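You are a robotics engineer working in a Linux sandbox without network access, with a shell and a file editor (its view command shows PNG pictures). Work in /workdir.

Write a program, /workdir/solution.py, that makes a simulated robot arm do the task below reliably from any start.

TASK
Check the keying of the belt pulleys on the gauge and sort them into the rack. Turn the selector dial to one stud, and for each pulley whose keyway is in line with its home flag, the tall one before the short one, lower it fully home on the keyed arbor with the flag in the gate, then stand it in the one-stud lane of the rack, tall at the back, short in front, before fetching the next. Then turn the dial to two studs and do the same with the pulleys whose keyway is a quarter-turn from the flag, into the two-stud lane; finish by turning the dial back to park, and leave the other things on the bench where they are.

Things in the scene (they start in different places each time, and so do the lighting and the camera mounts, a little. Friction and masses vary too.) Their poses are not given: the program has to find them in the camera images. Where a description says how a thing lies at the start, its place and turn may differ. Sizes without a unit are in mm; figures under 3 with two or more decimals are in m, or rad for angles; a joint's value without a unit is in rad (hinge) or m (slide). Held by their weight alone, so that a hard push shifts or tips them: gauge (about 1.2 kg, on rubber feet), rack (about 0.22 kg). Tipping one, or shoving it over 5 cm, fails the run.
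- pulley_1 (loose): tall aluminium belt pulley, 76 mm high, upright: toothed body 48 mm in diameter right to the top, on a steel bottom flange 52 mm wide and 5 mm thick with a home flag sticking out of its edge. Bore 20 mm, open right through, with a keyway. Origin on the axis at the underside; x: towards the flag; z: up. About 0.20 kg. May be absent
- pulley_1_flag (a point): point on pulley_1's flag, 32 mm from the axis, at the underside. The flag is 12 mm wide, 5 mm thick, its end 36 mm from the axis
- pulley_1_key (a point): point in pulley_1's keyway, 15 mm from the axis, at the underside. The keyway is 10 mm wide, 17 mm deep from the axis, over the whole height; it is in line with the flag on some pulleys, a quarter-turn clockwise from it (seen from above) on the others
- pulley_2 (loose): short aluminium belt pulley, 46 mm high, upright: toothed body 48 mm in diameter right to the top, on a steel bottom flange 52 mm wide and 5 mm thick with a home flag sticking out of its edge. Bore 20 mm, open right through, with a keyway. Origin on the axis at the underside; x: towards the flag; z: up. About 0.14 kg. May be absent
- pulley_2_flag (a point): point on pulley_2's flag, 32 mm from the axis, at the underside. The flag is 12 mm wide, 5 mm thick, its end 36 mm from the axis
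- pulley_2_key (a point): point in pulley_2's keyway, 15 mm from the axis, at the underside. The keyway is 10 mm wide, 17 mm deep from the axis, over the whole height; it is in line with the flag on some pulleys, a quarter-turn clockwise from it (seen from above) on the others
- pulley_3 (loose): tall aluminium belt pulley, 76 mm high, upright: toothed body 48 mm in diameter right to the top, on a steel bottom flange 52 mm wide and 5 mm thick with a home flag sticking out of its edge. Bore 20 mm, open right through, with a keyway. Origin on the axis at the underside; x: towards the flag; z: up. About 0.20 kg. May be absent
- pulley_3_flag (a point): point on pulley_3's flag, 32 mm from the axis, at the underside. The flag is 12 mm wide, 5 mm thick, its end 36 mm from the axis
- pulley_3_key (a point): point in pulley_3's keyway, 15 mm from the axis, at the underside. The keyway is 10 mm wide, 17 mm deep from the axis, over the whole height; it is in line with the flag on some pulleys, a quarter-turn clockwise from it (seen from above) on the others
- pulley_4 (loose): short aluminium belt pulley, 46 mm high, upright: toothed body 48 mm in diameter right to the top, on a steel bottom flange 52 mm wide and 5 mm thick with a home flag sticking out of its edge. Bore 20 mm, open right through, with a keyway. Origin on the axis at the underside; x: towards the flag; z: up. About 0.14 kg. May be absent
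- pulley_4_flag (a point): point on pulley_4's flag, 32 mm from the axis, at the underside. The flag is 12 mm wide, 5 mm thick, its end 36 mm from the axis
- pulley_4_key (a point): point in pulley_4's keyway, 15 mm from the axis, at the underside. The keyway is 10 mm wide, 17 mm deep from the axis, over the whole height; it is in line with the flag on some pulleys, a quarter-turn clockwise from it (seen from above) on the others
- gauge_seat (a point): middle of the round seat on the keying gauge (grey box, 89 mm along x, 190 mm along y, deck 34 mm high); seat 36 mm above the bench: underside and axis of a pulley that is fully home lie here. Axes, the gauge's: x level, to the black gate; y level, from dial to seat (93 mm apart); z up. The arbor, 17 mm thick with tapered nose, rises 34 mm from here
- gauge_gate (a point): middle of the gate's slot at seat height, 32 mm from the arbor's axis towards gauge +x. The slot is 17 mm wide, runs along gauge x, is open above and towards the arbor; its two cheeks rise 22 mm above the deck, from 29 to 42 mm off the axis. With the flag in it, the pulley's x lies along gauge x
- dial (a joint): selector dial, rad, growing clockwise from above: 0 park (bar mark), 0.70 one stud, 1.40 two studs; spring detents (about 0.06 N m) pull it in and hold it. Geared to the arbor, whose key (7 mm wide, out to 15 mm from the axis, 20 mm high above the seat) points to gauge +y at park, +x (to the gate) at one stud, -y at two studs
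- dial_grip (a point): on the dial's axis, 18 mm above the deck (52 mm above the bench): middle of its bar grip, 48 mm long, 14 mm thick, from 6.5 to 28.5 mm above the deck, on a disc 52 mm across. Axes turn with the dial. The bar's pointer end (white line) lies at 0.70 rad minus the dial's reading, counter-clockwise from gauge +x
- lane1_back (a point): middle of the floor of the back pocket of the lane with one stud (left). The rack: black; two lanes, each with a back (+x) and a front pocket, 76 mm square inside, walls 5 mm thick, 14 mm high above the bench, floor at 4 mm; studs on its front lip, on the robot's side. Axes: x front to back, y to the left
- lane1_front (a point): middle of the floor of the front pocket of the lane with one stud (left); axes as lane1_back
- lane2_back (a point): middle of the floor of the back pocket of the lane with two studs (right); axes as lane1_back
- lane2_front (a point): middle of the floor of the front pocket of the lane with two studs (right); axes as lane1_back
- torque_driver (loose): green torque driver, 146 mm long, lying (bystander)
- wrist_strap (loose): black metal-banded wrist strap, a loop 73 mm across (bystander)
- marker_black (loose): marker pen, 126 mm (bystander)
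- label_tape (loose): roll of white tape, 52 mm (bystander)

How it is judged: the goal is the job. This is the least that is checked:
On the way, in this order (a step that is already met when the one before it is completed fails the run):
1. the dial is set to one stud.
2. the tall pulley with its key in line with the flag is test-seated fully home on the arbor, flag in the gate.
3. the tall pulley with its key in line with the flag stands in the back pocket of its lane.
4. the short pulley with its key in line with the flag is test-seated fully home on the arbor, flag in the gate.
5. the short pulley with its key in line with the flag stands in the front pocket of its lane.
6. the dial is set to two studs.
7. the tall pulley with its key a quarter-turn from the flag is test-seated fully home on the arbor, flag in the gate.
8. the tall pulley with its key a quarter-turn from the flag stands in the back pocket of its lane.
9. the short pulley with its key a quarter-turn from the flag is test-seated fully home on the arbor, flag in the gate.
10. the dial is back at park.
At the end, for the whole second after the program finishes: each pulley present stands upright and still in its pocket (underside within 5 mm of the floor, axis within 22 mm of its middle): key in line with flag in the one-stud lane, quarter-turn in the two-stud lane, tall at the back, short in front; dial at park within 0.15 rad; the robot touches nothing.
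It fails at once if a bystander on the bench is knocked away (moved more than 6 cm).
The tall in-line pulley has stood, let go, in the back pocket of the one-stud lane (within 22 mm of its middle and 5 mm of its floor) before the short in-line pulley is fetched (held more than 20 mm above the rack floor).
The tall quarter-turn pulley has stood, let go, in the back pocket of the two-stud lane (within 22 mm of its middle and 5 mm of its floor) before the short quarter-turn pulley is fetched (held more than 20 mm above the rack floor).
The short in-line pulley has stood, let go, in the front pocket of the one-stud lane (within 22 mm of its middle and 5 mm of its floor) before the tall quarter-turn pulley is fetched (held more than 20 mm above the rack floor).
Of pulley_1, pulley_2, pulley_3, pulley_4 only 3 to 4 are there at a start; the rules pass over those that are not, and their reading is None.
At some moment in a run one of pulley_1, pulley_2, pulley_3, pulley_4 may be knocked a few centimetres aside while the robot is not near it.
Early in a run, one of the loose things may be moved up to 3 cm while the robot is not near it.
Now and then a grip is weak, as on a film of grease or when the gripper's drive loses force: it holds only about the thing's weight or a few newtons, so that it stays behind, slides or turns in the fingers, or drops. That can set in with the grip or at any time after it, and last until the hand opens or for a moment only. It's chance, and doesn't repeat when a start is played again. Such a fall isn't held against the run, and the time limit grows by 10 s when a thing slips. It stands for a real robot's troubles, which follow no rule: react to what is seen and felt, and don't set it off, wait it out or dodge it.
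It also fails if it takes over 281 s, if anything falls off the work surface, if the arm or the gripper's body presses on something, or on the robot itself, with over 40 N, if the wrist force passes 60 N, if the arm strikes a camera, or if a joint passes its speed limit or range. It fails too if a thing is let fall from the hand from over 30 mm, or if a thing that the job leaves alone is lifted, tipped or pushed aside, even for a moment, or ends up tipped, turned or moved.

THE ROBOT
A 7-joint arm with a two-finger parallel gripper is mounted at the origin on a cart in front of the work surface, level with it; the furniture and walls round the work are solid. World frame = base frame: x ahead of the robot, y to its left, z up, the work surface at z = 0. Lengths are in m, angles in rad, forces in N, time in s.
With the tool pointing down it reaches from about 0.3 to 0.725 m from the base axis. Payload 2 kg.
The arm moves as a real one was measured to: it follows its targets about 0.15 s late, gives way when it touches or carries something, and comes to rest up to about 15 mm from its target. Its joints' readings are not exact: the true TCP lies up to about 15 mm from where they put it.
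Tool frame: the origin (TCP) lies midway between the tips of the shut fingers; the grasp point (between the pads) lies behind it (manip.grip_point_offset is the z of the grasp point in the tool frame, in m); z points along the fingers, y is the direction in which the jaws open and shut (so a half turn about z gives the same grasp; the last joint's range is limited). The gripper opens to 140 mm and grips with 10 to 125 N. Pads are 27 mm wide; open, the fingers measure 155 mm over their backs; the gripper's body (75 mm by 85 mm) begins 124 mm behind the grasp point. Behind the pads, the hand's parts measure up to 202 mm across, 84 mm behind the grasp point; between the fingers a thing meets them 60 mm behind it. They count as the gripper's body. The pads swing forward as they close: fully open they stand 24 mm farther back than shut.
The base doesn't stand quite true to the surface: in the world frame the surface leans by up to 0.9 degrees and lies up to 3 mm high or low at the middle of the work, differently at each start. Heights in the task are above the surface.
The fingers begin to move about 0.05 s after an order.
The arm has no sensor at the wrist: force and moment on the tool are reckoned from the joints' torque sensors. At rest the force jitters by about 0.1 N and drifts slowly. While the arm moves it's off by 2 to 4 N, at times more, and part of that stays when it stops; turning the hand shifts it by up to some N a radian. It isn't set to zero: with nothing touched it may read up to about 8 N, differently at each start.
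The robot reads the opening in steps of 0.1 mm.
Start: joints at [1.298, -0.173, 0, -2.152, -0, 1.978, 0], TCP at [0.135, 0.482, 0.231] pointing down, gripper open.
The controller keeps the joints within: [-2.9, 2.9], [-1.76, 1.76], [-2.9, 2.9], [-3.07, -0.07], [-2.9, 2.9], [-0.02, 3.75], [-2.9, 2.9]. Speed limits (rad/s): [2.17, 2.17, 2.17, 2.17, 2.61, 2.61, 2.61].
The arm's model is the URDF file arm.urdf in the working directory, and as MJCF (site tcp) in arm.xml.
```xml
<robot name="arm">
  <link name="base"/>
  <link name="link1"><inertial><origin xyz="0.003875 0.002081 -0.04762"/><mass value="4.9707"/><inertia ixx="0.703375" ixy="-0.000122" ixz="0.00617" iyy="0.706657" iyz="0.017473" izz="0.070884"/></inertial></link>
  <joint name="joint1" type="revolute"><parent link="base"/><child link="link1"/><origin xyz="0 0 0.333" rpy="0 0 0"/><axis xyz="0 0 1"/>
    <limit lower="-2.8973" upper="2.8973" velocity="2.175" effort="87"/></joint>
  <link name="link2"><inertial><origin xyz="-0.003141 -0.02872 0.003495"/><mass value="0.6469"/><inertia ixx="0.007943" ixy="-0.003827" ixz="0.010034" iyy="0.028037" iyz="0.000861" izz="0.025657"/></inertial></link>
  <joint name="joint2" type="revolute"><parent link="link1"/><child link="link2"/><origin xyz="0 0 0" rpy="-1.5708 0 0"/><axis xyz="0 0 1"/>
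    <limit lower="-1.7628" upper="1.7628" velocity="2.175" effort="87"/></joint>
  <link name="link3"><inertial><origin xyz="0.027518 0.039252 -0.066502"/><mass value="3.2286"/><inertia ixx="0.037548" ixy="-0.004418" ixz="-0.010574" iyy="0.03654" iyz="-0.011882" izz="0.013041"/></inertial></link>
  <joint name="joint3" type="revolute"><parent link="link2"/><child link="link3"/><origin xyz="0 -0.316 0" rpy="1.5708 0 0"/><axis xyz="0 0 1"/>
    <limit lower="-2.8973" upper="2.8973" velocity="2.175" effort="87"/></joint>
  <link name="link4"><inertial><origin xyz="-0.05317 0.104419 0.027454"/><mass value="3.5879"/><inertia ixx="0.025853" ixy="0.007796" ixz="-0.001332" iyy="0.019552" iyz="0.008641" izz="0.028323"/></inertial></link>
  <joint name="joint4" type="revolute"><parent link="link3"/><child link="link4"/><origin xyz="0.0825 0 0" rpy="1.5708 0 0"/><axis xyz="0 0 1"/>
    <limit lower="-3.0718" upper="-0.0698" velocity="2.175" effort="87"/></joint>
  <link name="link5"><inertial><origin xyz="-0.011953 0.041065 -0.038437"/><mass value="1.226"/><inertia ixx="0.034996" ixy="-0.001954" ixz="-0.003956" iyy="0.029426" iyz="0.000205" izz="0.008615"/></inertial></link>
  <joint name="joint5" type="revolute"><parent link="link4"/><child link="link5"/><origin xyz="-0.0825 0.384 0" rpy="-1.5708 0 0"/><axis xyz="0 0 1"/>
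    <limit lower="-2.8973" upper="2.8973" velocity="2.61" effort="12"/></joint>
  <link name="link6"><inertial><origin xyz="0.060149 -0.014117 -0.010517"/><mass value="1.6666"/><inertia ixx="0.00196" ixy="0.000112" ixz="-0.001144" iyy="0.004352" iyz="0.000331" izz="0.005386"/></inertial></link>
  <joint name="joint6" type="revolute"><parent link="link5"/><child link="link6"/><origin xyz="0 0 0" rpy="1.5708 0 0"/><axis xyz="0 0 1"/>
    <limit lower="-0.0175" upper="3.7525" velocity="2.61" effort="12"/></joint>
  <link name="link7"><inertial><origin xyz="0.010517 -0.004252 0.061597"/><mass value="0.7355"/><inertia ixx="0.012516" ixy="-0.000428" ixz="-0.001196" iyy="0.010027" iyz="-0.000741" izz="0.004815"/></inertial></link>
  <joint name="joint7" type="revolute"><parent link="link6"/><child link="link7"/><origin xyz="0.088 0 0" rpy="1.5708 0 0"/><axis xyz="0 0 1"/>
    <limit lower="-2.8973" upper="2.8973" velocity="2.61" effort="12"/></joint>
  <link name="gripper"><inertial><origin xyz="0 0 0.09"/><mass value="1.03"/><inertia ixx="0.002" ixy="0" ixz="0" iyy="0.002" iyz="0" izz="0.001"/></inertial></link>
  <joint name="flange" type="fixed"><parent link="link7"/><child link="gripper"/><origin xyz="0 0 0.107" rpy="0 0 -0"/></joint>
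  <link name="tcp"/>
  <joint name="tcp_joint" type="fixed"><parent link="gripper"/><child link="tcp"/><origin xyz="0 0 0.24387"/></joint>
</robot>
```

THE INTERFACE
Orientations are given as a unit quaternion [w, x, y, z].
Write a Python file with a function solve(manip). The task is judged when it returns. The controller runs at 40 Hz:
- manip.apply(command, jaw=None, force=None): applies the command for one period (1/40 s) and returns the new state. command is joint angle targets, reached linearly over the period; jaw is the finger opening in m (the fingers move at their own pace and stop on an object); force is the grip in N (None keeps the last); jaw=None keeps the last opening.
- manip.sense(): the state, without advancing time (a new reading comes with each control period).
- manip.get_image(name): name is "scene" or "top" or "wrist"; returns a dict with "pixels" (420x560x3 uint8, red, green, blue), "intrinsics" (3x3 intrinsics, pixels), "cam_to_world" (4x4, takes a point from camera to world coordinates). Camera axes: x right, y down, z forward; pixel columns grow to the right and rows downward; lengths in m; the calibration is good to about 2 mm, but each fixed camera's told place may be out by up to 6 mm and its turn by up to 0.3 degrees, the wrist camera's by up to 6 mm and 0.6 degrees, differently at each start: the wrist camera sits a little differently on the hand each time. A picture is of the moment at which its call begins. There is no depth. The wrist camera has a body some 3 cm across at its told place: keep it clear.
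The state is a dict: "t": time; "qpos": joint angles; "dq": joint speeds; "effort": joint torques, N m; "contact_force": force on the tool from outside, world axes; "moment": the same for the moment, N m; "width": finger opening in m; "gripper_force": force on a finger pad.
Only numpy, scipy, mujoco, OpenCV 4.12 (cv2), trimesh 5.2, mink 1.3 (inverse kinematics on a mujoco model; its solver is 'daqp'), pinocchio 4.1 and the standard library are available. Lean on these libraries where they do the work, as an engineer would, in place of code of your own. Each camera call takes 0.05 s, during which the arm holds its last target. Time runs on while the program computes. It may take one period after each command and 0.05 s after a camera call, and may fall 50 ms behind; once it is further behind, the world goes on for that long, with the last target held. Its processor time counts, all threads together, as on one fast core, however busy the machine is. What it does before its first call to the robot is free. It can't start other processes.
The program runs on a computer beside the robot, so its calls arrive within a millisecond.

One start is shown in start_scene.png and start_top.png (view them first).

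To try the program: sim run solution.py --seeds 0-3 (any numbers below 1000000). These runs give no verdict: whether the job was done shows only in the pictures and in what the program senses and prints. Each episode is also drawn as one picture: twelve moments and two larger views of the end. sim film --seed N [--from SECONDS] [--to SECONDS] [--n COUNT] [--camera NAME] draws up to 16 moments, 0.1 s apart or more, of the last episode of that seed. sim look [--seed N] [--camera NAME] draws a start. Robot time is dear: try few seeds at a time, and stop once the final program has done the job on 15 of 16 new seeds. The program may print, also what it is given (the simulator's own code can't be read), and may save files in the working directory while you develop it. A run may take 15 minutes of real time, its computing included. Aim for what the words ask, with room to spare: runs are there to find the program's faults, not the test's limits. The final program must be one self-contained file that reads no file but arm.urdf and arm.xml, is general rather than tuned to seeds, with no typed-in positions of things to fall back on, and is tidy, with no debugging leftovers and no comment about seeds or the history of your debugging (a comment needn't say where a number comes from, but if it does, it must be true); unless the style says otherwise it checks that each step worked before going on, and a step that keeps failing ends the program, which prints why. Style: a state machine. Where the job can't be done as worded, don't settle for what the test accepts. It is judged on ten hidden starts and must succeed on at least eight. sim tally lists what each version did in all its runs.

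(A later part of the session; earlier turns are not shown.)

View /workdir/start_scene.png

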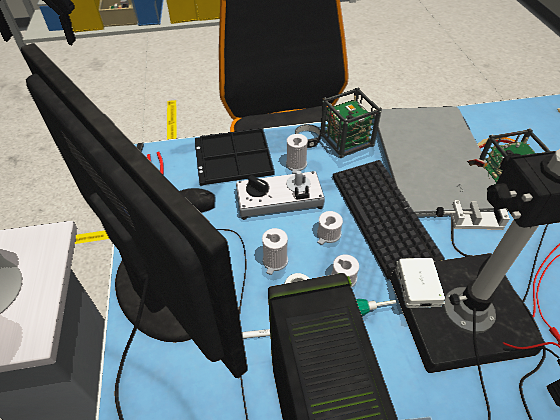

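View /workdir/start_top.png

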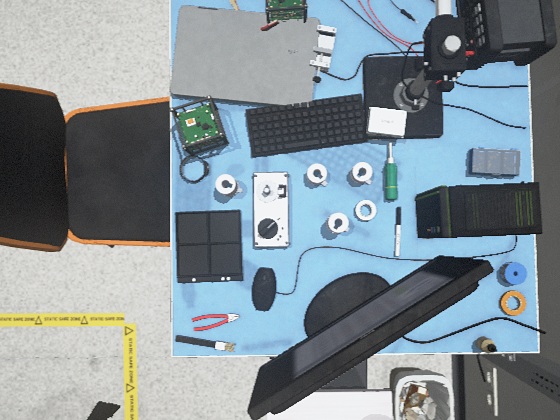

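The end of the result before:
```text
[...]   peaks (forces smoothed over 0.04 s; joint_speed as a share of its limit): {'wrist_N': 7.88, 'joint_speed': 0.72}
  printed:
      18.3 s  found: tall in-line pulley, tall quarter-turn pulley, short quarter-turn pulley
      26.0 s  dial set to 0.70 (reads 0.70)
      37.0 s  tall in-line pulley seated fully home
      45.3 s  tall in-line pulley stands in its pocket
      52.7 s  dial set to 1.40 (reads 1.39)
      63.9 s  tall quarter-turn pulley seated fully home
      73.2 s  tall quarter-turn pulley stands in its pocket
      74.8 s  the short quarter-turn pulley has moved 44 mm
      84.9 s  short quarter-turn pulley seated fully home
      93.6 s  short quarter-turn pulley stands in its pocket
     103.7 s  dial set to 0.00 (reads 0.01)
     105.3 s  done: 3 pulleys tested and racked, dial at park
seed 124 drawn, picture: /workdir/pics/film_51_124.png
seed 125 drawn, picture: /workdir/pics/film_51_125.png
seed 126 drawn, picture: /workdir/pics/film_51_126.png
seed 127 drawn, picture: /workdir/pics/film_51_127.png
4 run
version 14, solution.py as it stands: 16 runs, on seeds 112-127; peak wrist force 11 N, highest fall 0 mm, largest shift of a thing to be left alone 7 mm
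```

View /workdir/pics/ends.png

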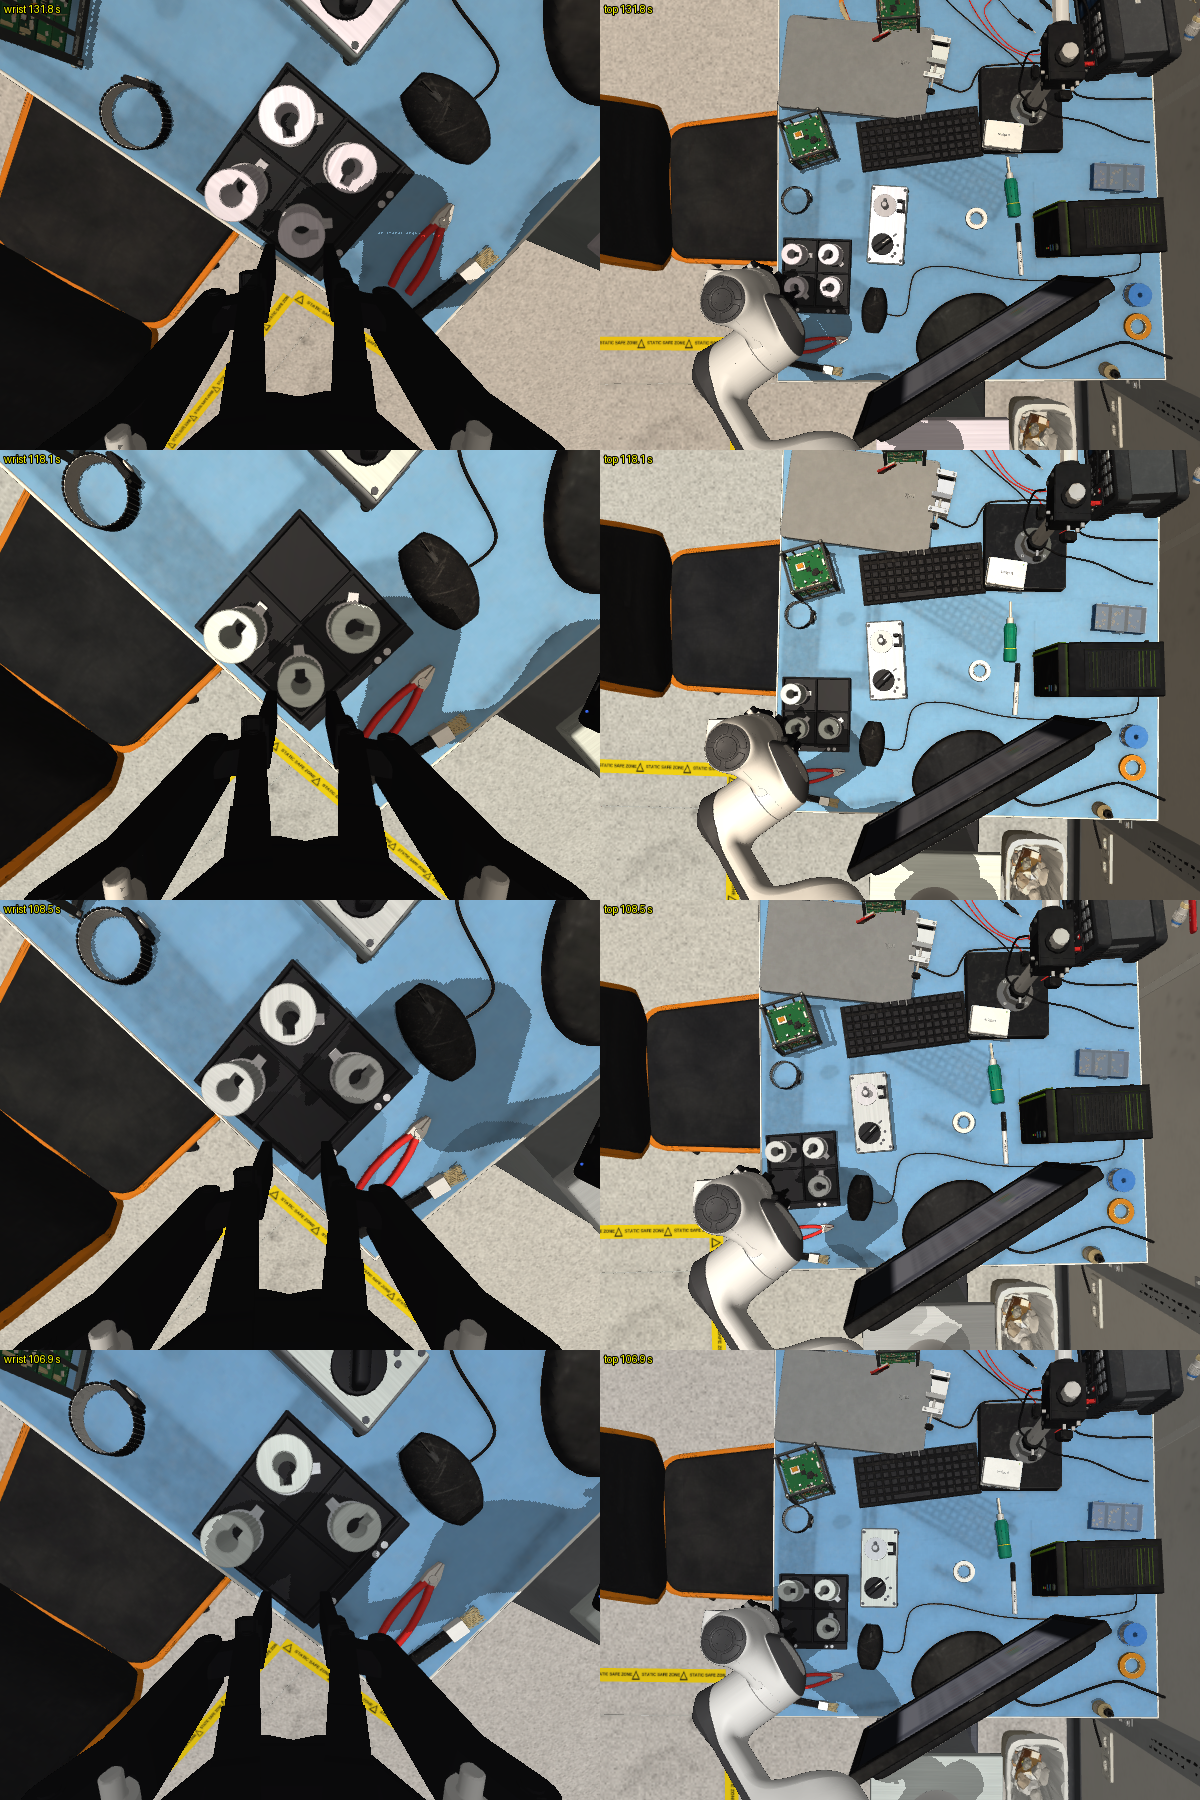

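```bash
cd /workdir && for s in 124 125 126 127; do p=$(sim film --seed $s --from 0 --to 104 --n 2 --camera top | awk '{print $2}'); cp $p pics/se_$s.png; done; python - <<'E'
import cv2,numpy as np
o=[]
for s in (124,125,126,127):
    im=cv2.imread(f'/workdir/pics/se_{s}.png');print(im.shape)
    w=im.shape[1]//2;a,b=im[:450,:w],im[:450,w:]
    d=cv2.absdiff(a,b)*2
    o.append(np.hstack([cv2.resize(x[130:310,160:460],None,fx=2,fy=2,interpolation=cv2.INTER_CUBIC) for x in (a,b,cv2.absdiff(a,b))]))
cv2.imwrite('/workdir/pics/b.png',np.vstack(o))
E
```

View /workdir/pics/b.png

```text
(450, 1200, 3)
(450, 1200, 3)
(450, 1200, 3)
(450, 1200, 3)
```

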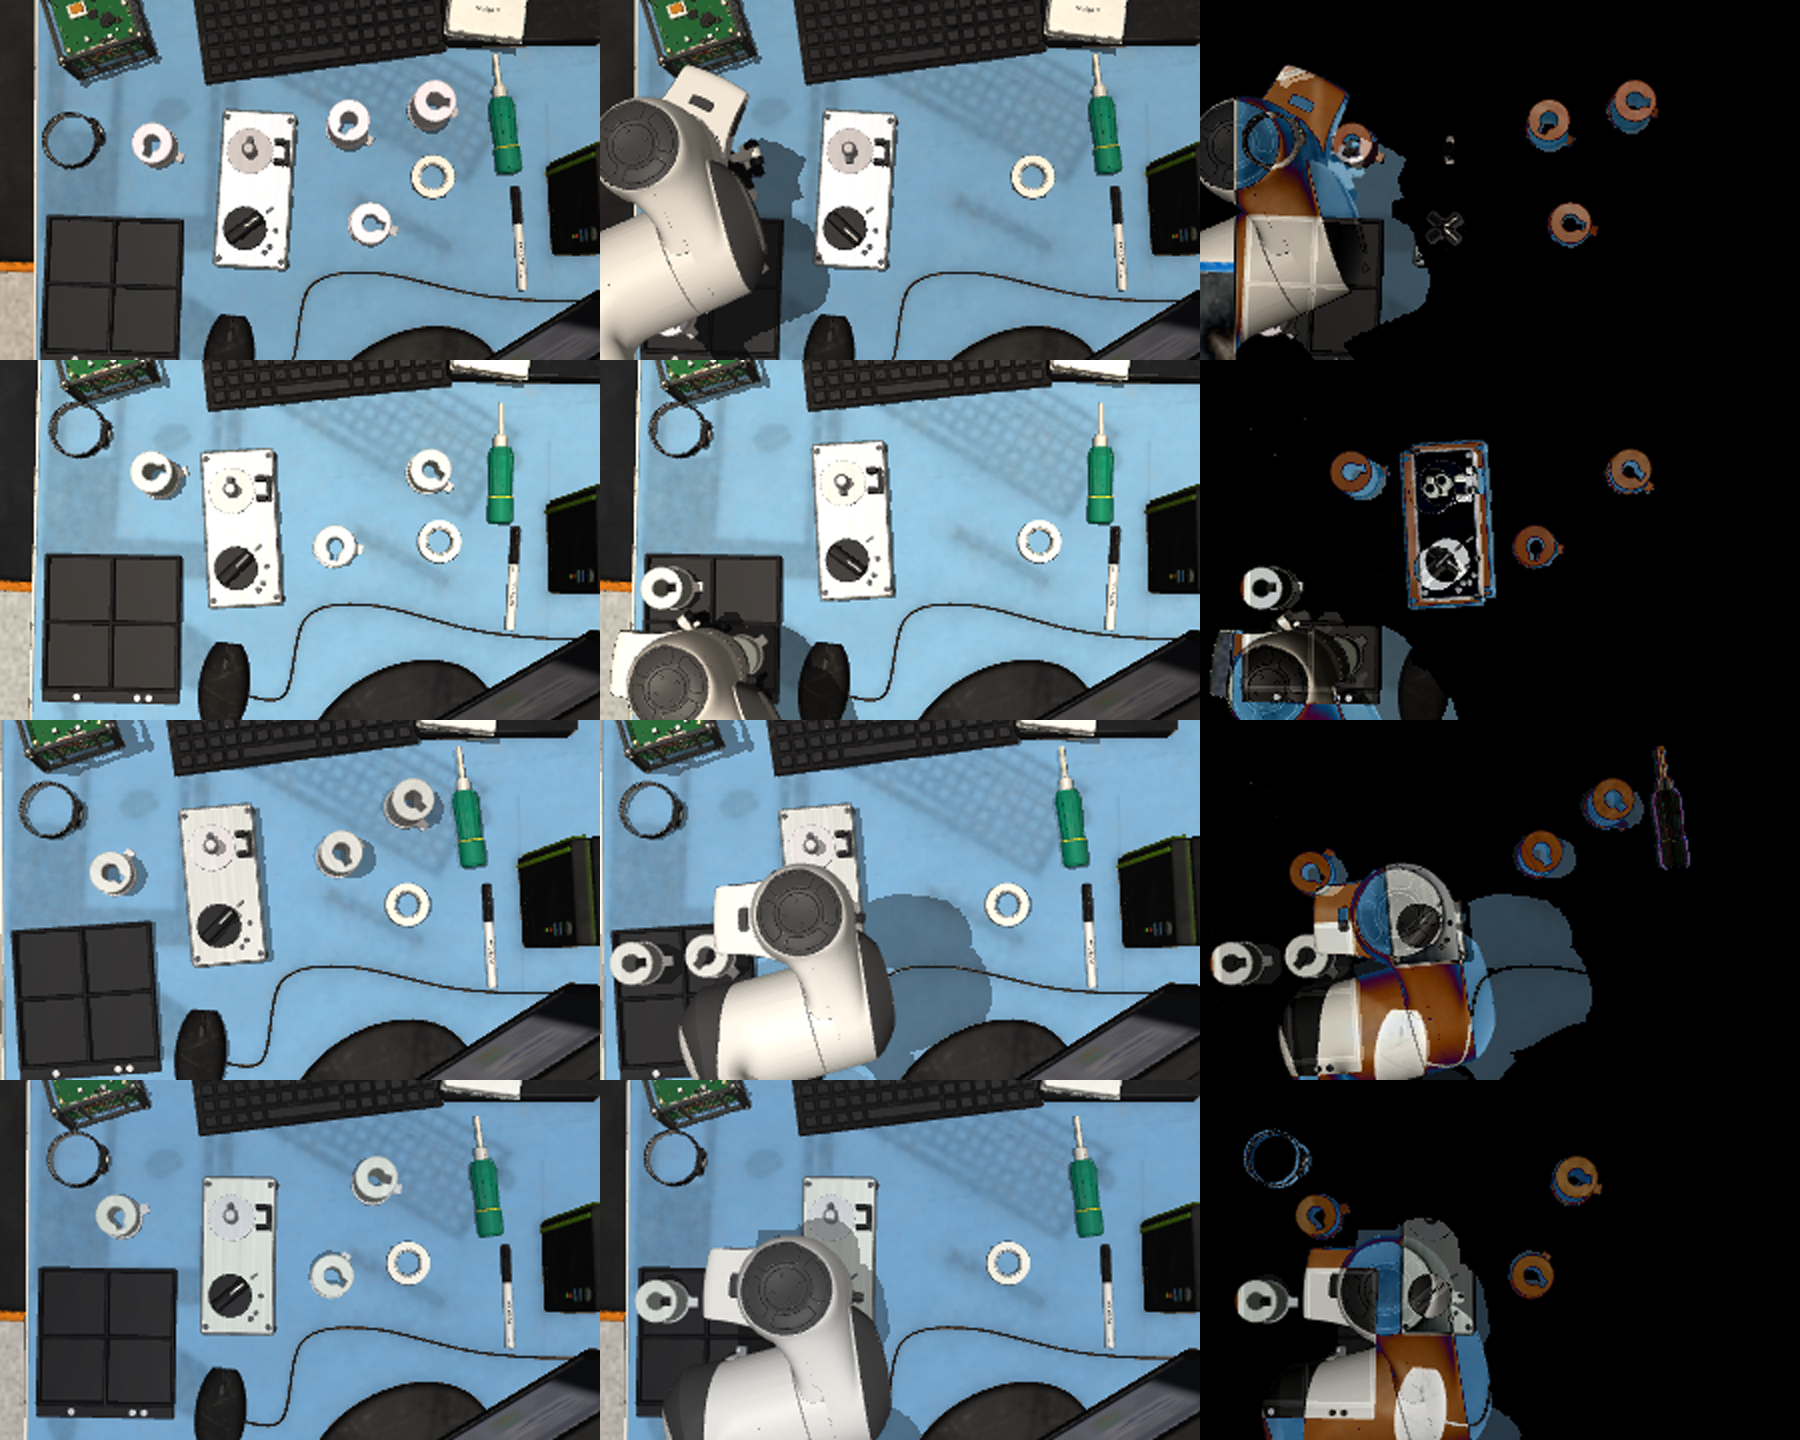

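```bash
cd /workdir && f(){ p=$(sim film --seed $1 --from $2 --to $3 --n 16 --camera top | awk '{print $2}'); cp $p pics/t_$1.png; }; f 125 0 60; f 126 0 60; f 127 0 90; python - <<'E'
import cv2,numpy as np
o=[]
for s in (125,126,127):
    im=cv2.imread(f'/workdir/pics/t_{s}.png');print(im.shape)
    t=[]
    for i in range(16):
        x=im[i//4*225:(i//4+1)*225,i%4*300:(i%4+1)*300]
        c=cv2.resize(x[65:155,80:230],None,fx=3,fy=3,interpolation=cv2.INTER_CUBIC);c[:14,:70]=x[:14,:70];t.append(c)
    cv2.imwrite(f'/workdir/pics/c_{s}.png',np.vstack([np.hstack(t[i:i+4]) for i in range(0,16,4)]))
E
```

View /workdir/pics/c_125.png

View /workdir/pics/c_126.png

View /workdir/pics/c_127.png

```text
(900, 1200, 3)
(900, 1200, 3)
(900, 1200, 3)
```

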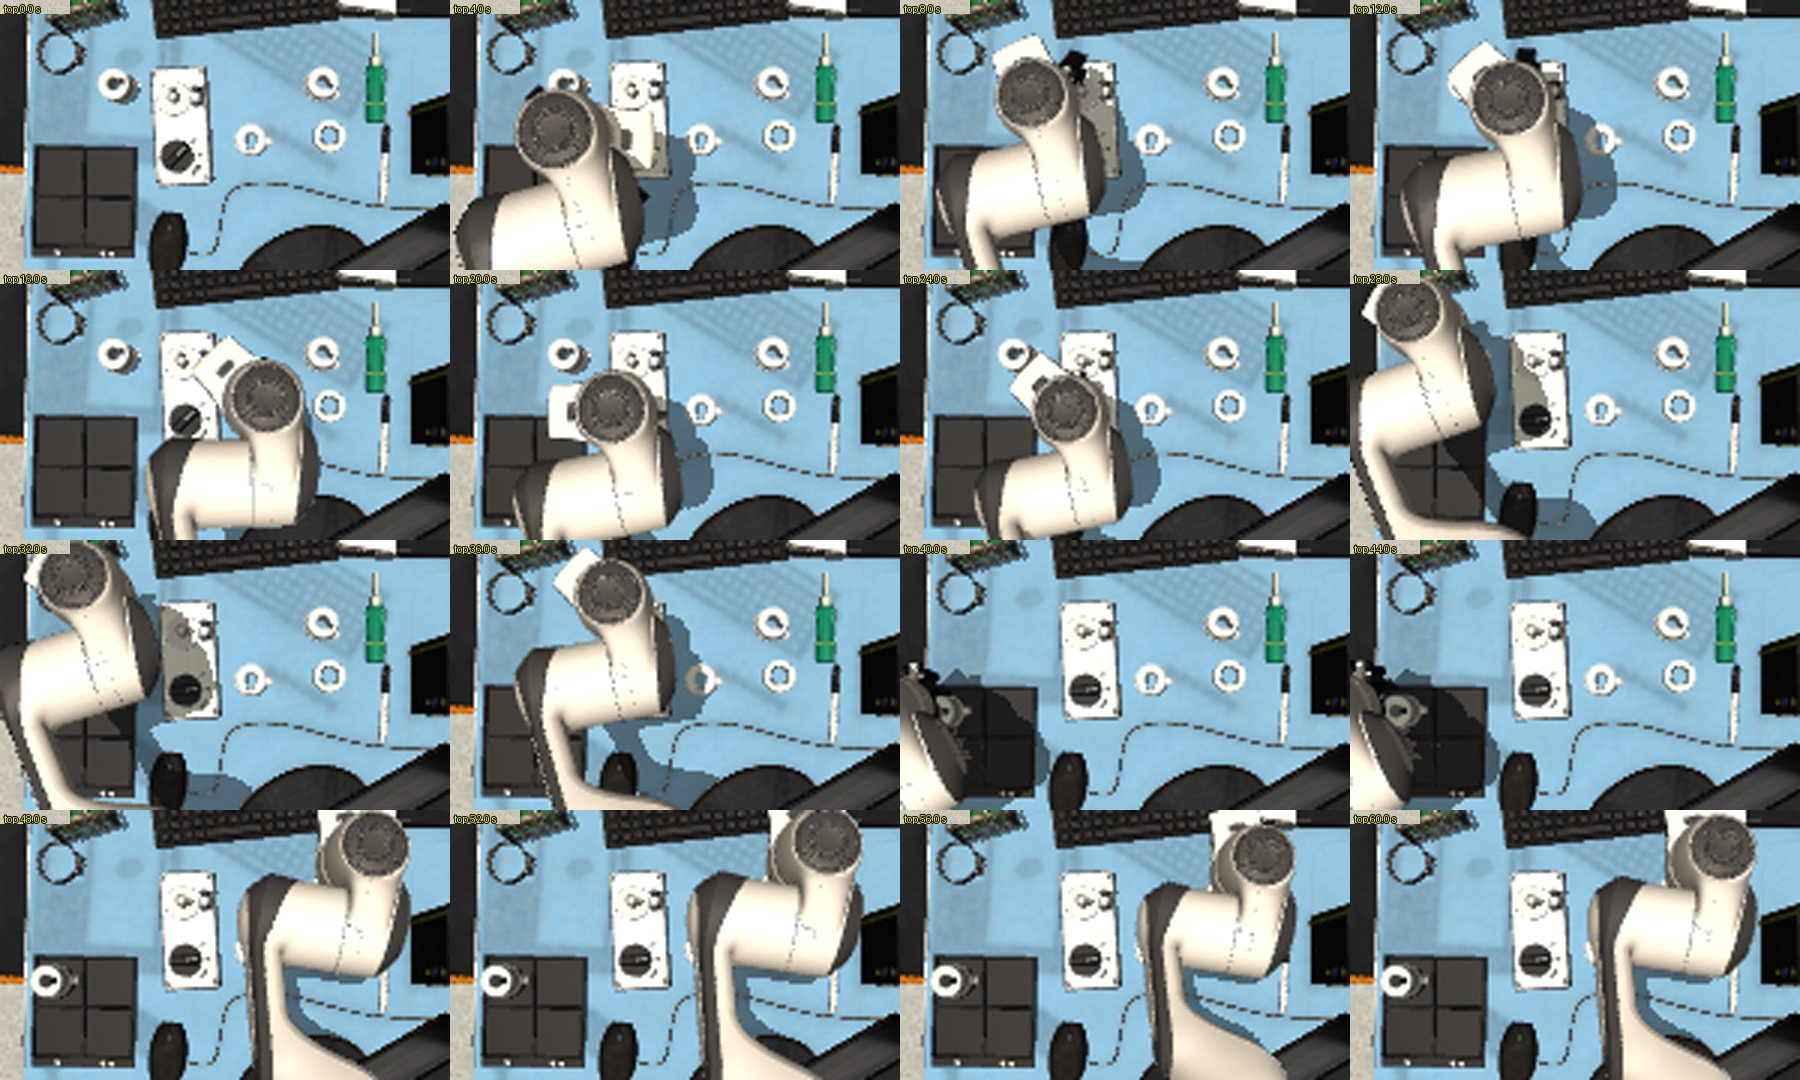

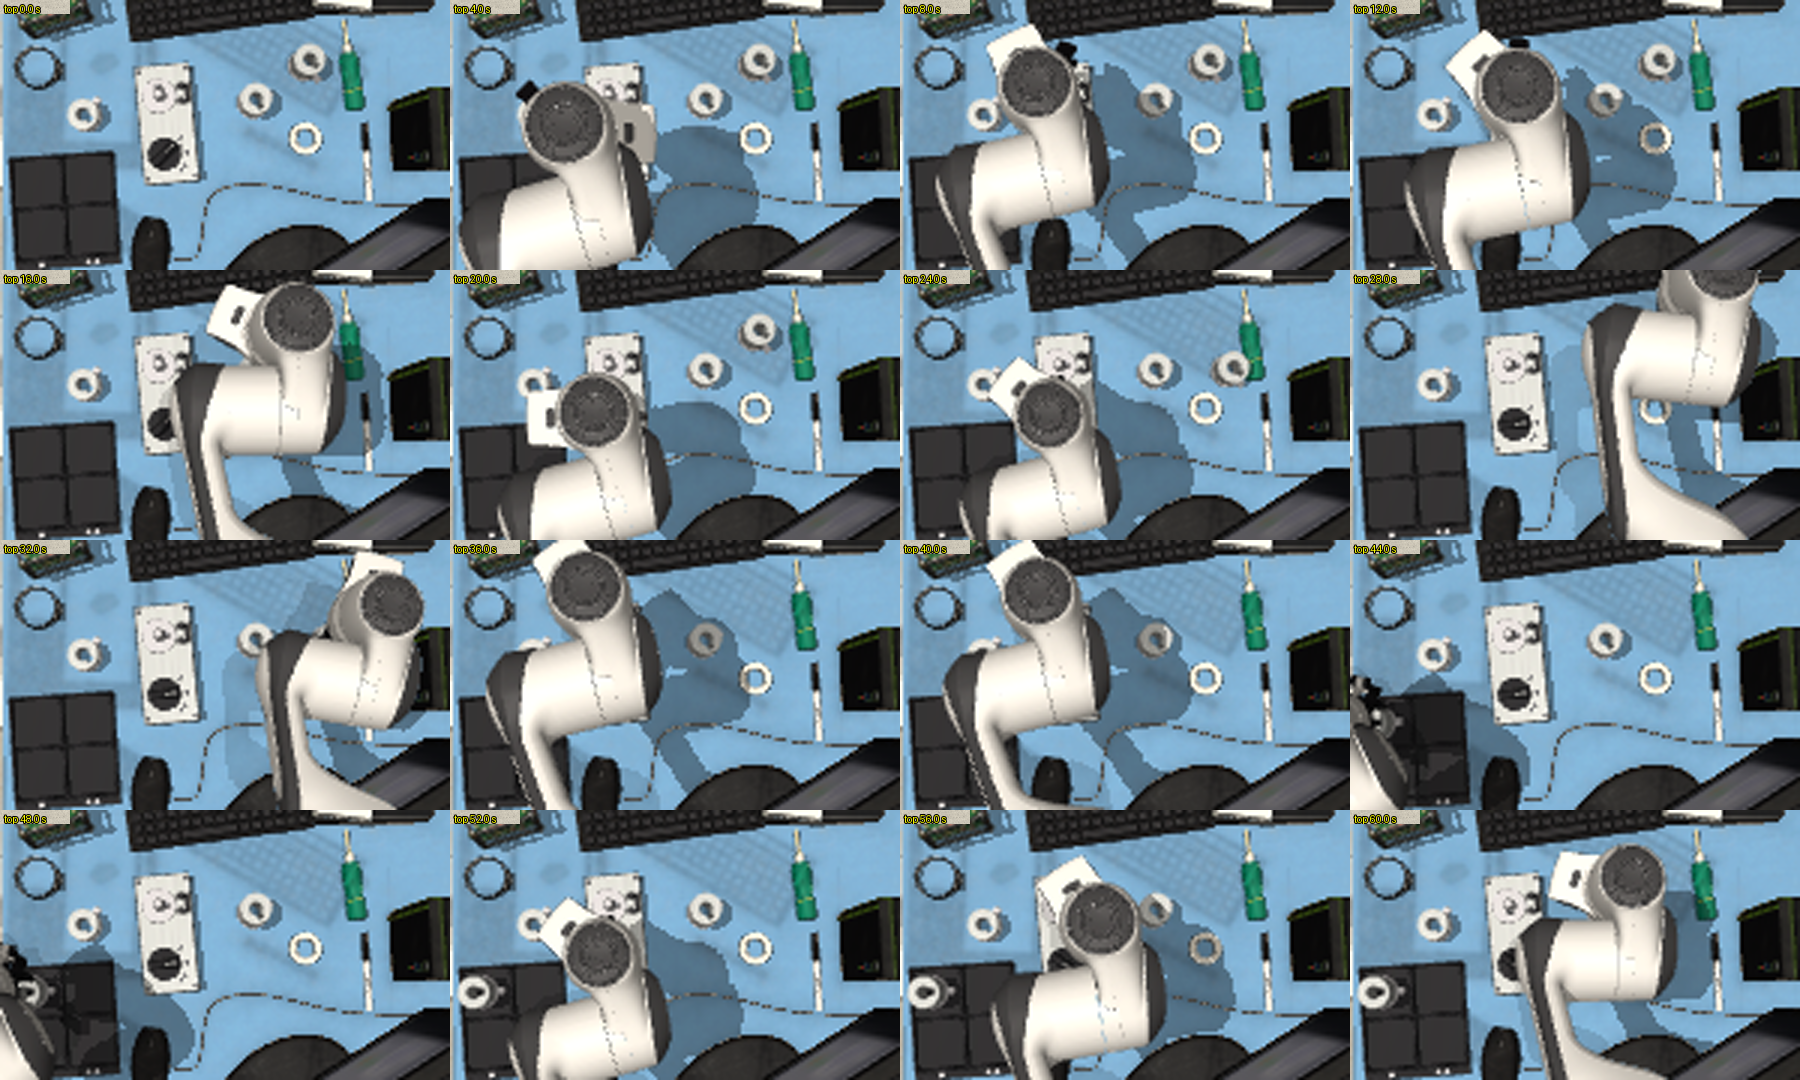

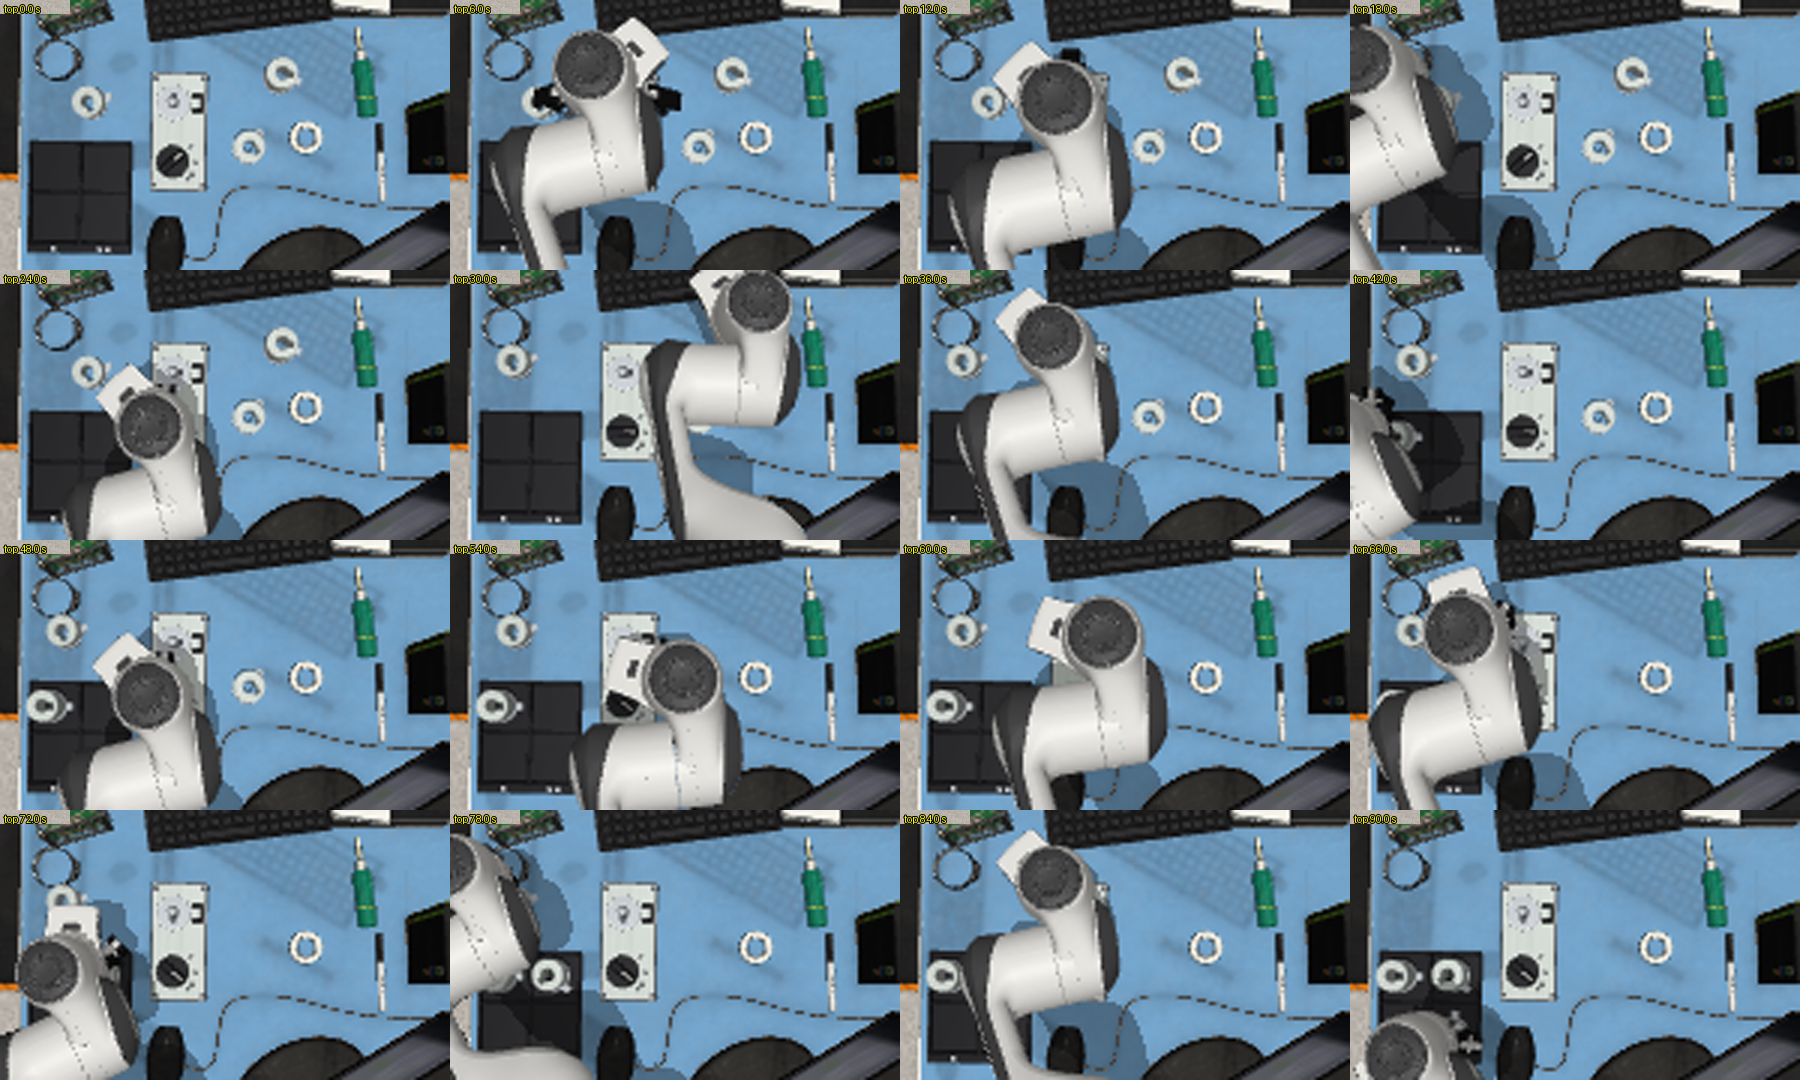

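```bash
cd /workdir && f(){ p=$(sim film --seed $1 --from $2 --to $3 --n 2 --camera top | awk '{print $2}'); cp $p pics/se_$1.png; }; f 126 25 102; f 127 42 100; python - <<'E'
import cv2,numpy as np
o=[]
for s in (126,127):
    im=cv2.imread(f'/workdir/pics/se_{s}.png');a,b=im[:,:600],im[:,600:]
    o.append(np.hstack([cv2.resize(x[130:310,160:460],None,fx=2,fy=2,interpolation=cv2.INTER_CUBIC) for x in (a,b,cv2.absdiff(a,b))]))
cv2.imwrite('/workdir/pics/b.png',np.vstack(o))
E
md5sum solution.py; grep -n -i 'seed\|DBG\|debug\|open(' solution.py; awk 'length>100' solution.py; python - <<'E'
import ast,re
src=open('/workdir/solution.py').read()
names=set()
for n in ast.walk(ast.parse(src)):
    if isinstance(n,(ast.FunctionDef,ast.ClassDef)): names.add(n.name)
    elif isinstance(n,ast.Name) and isinstance(n.ctx,ast.Store): names.add(n.id)
    elif isinstance(n,ast.alias): names.add(n.asname or n.name)
print([n for n in names if len(re.findall(r'\b'+n+r'\b',src))<2])
E
sim tally | tail -6; cat final_[d-g].log | grep -c 'done:'; cat final_[d-g].log | grep 'moved\|slid\|weak\|afresh\|^seed.*ran'
```

View /workdir/pics/b.png

```text
83314457e1e1d0dc3bb62b0338654666  solution.py
['__post_init__', '__str__']
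version 9, inj.py: 2 runs, on seeds 0,2; peak wrist force 14 N, highest fall 207 mm, largest shift of a thing to be left alone 0 mm
version 10, solution.py: 12 runs, on seeds 100-111; peak wrist force 12 N, highest fall 0 mm, largest shift of a thing to be left alone 21 mm
version 11, dev.py: 1 runs, on seeds 111; peak wrist force 1 N, highest fall 0 mm, largest shift of a thing to be left alone 21 mm
version 12, solution.py: 1 runs, on seeds 111; peak wrist force 9 N, highest fall 7 mm, largest shift of a thing to be left alone 28 mm
version 13, inj2.py: 1 runs, on seeds 111; peak wrist force 7 N, highest fall 0 mm, largest shift of a thing to be left alone 21 mm
version 14, solution.py as it stands: 16 runs, on seeds 112-127; peak wrist force 11 N, highest fall 0 mm, largest shift of a thing to be left alone 7 mm
16
seed 112: ran (104.57 s, 2.77 s of it while the program computed)
seed 113: ran (118.59 s, 3.07 s of it while the program computed)
      33.3 s  the tall in-line pulley has slid +1 mm and turned +0.22 rad in the fingers
      33.3 s  putting the tall in-line pulley down, to grip it afresh
seed 114: ran (132.55 s, 3.75 s of it while the program computed)
seed 115: ran (104.59 s, 2.74 s of it while the program computed)
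seed 116: ran (130.04 s, 3.87 s of it while the program computed)
      77.2 s  the tall quarter-turn pulley has moved 69 mm
seed 117: ran (138.98 s, 3.53 s of it while the program computed)
      52.8 s  the short in-line pulley has slid -3 mm and turned +0.00 rad in the fingers
      52.8 s  putting the short in-line pulley down, to grip it afresh
seed 118: ran (140.93 s, 3.56 s of it while the program computed)
      32.9 s  the tall in-line pulley has slid -2 mm and turned -0.15 rad in the fingers
      32.9 s  putting the tall in-line pulley down, to grip it afresh
      59.0 s  the short in-line pulley has moved 51 mm
seed 119: ran (108.27 s, 2.74 s of it while the program computed)
      47.7 s  the short in-line pulley has moved 53 mm
seed 120: ran (135.43 s, 3.63 s of it while the program computed)
      80.4 s  grip failed: the grip on the tall quarter-turn pulley is weak
      95.2 s  the tall quarter-turn pulley has slid -5 mm and turned +0.00 rad in the fingers
seed 121: ran (143.15 s, 3.38 s of it while the program computed)
      84.6 s  the tall quarter-turn pulley has slid -1 mm and turned -0.12 rad in the fingers
      87.6 s  letting go of the tall quarter-turn pulley on the arbor, to grip it afresh
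seed 122: ran (105.94 s, 2.72 s of it while the program computed)
      73.9 s  the short quarter-turn pulley has moved 71 mm
seed 123: ran (132.63 s, 3.36 s of it while the program computed)
      99.0 s  the short quarter-turn pulley has moved 33 mm
     113.5 s  the short quarter-turn pulley has slid -3 mm and turned +0.00 rad in the fingers
seed 124: ran (131.78 s, 3.21 s of it while the program computed)
      98.1 s  the short quarter-turn pulley has moved 59 mm
seed 125: ran (118.13 s, 2.93 s of it while the program computed)
      52.4 s  putting the short in-line pulley down, to grip it afresh
seed 126: ran (108.52 s, 2.62 s of it while the program computed)
      28.2 s  the tall in-line pulley has moved 68 mm
seed 127: ran (106.92 s, 2.62 s of it while the program computed)
      74.8 s  the short quarter-turn pulley has moved 44 mm
```

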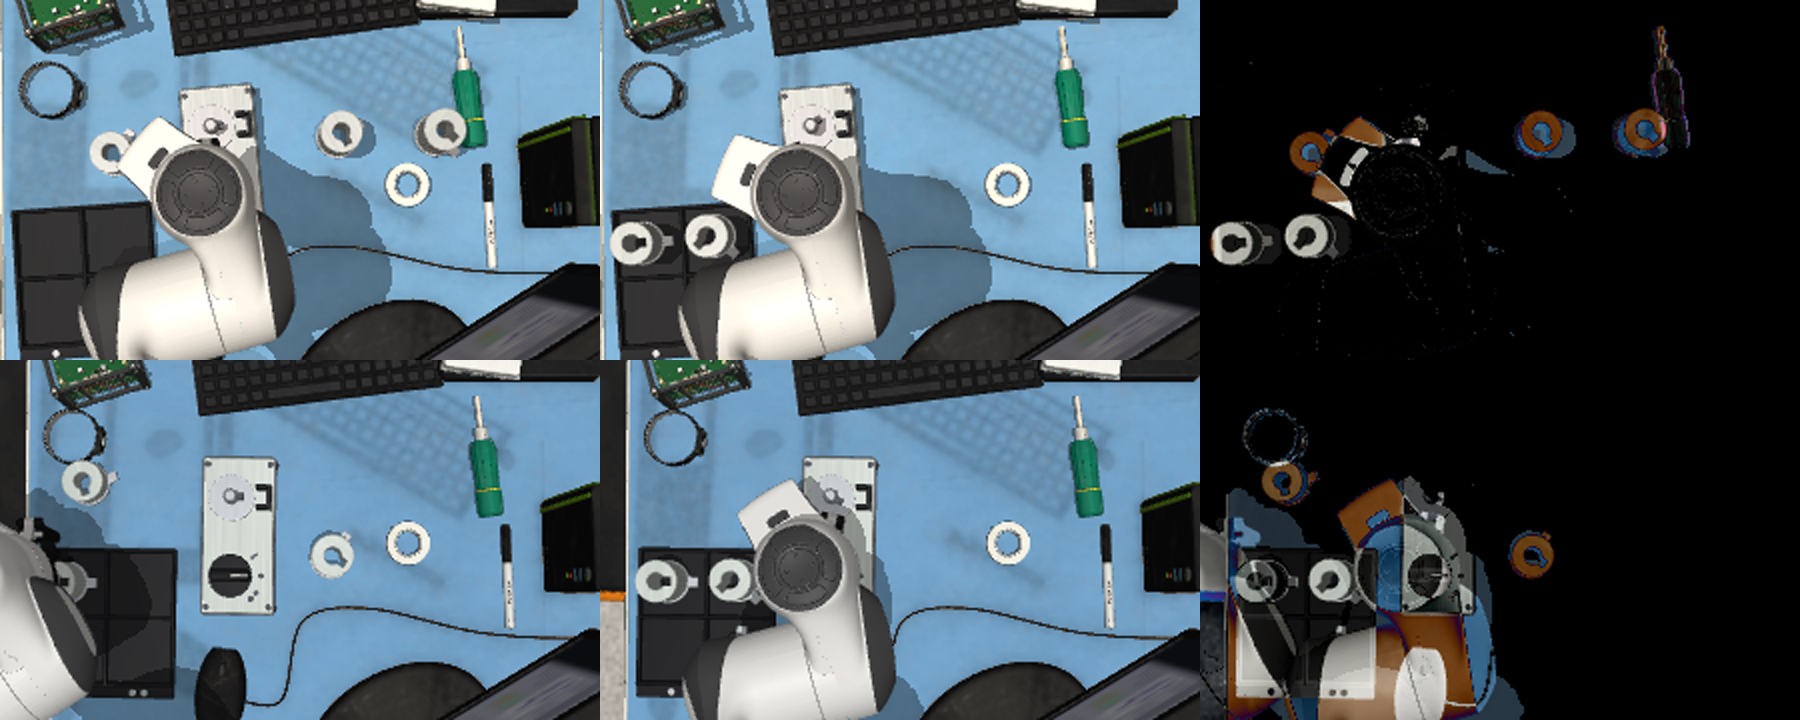

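```bash
cd /workdir && f(){ p=$(sim film --seed $1 --from $2 --to $3 --n 2 --camera top | awk '{print $2}'); cp $p pics/$4.png; }; f 126 0 25 k126; f 127 0 42 k127; python - <<'E'
import cv2,numpy as np
MMPX=1380/(547.2*600/560)
def shift(f,box):
    im=cv2.imread(f'/workdir/pics/{f}.png').astype(np.float32)[...,0];y0,y1,x0,x1=box
    a,b=im[:,:600],im[:,600:];best=(1e18,)
    for dx in np.arange(-4,4.01,.1):
        for dy in np.arange(-4,4.01,.1):
            c=((x0+x1-1)/2,(y0+y1-1)/2);sz=(x1-x0,y1-y0)
            e=((cv2.getRectSubPix(a,sz,c)-cv2.getRectSubPix(b,sz,(c[0]+dx,c[1]+dy)))**2).mean()
            if e<best[0]:best=(e,dx,dy)
    return np.round(np.array(best[1:])*MMPX,1)
drv=(142,180,384,404);strap=(150,176,178,216)
print('driver knock',shift('k126',drv),'pick-up',shift('se_126',drv))
print('strap knock',shift('k127',strap),'pick-up',shift('se_127',strap))
E
sim film --seed 126 --from 29 --to 35 --n 9 --camera wrist; cp $(ls -t pics/part_*_126.png | head -1) pics/b.png; md5sum solution.py
```

View /workdir/pics/b.png

```text
driver knock [0. 0.] pick-up [ 3.1 -0.5]
strap knock [-3.5 -1.2] pick-up [0.5 0.9]
picture: /workdir/pics/part_21_126.png
83314457e1e1d0dc3bb62b0338654666  solution.py
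```

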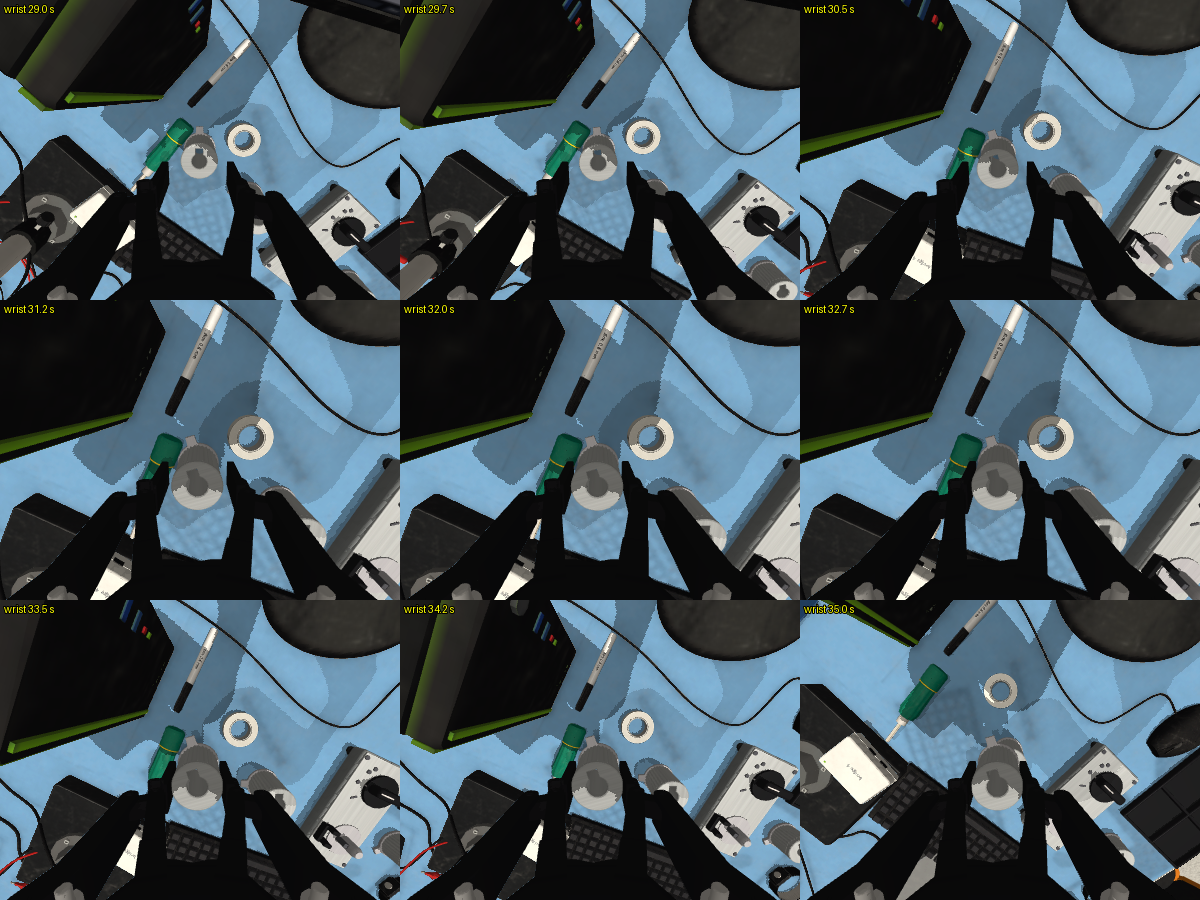

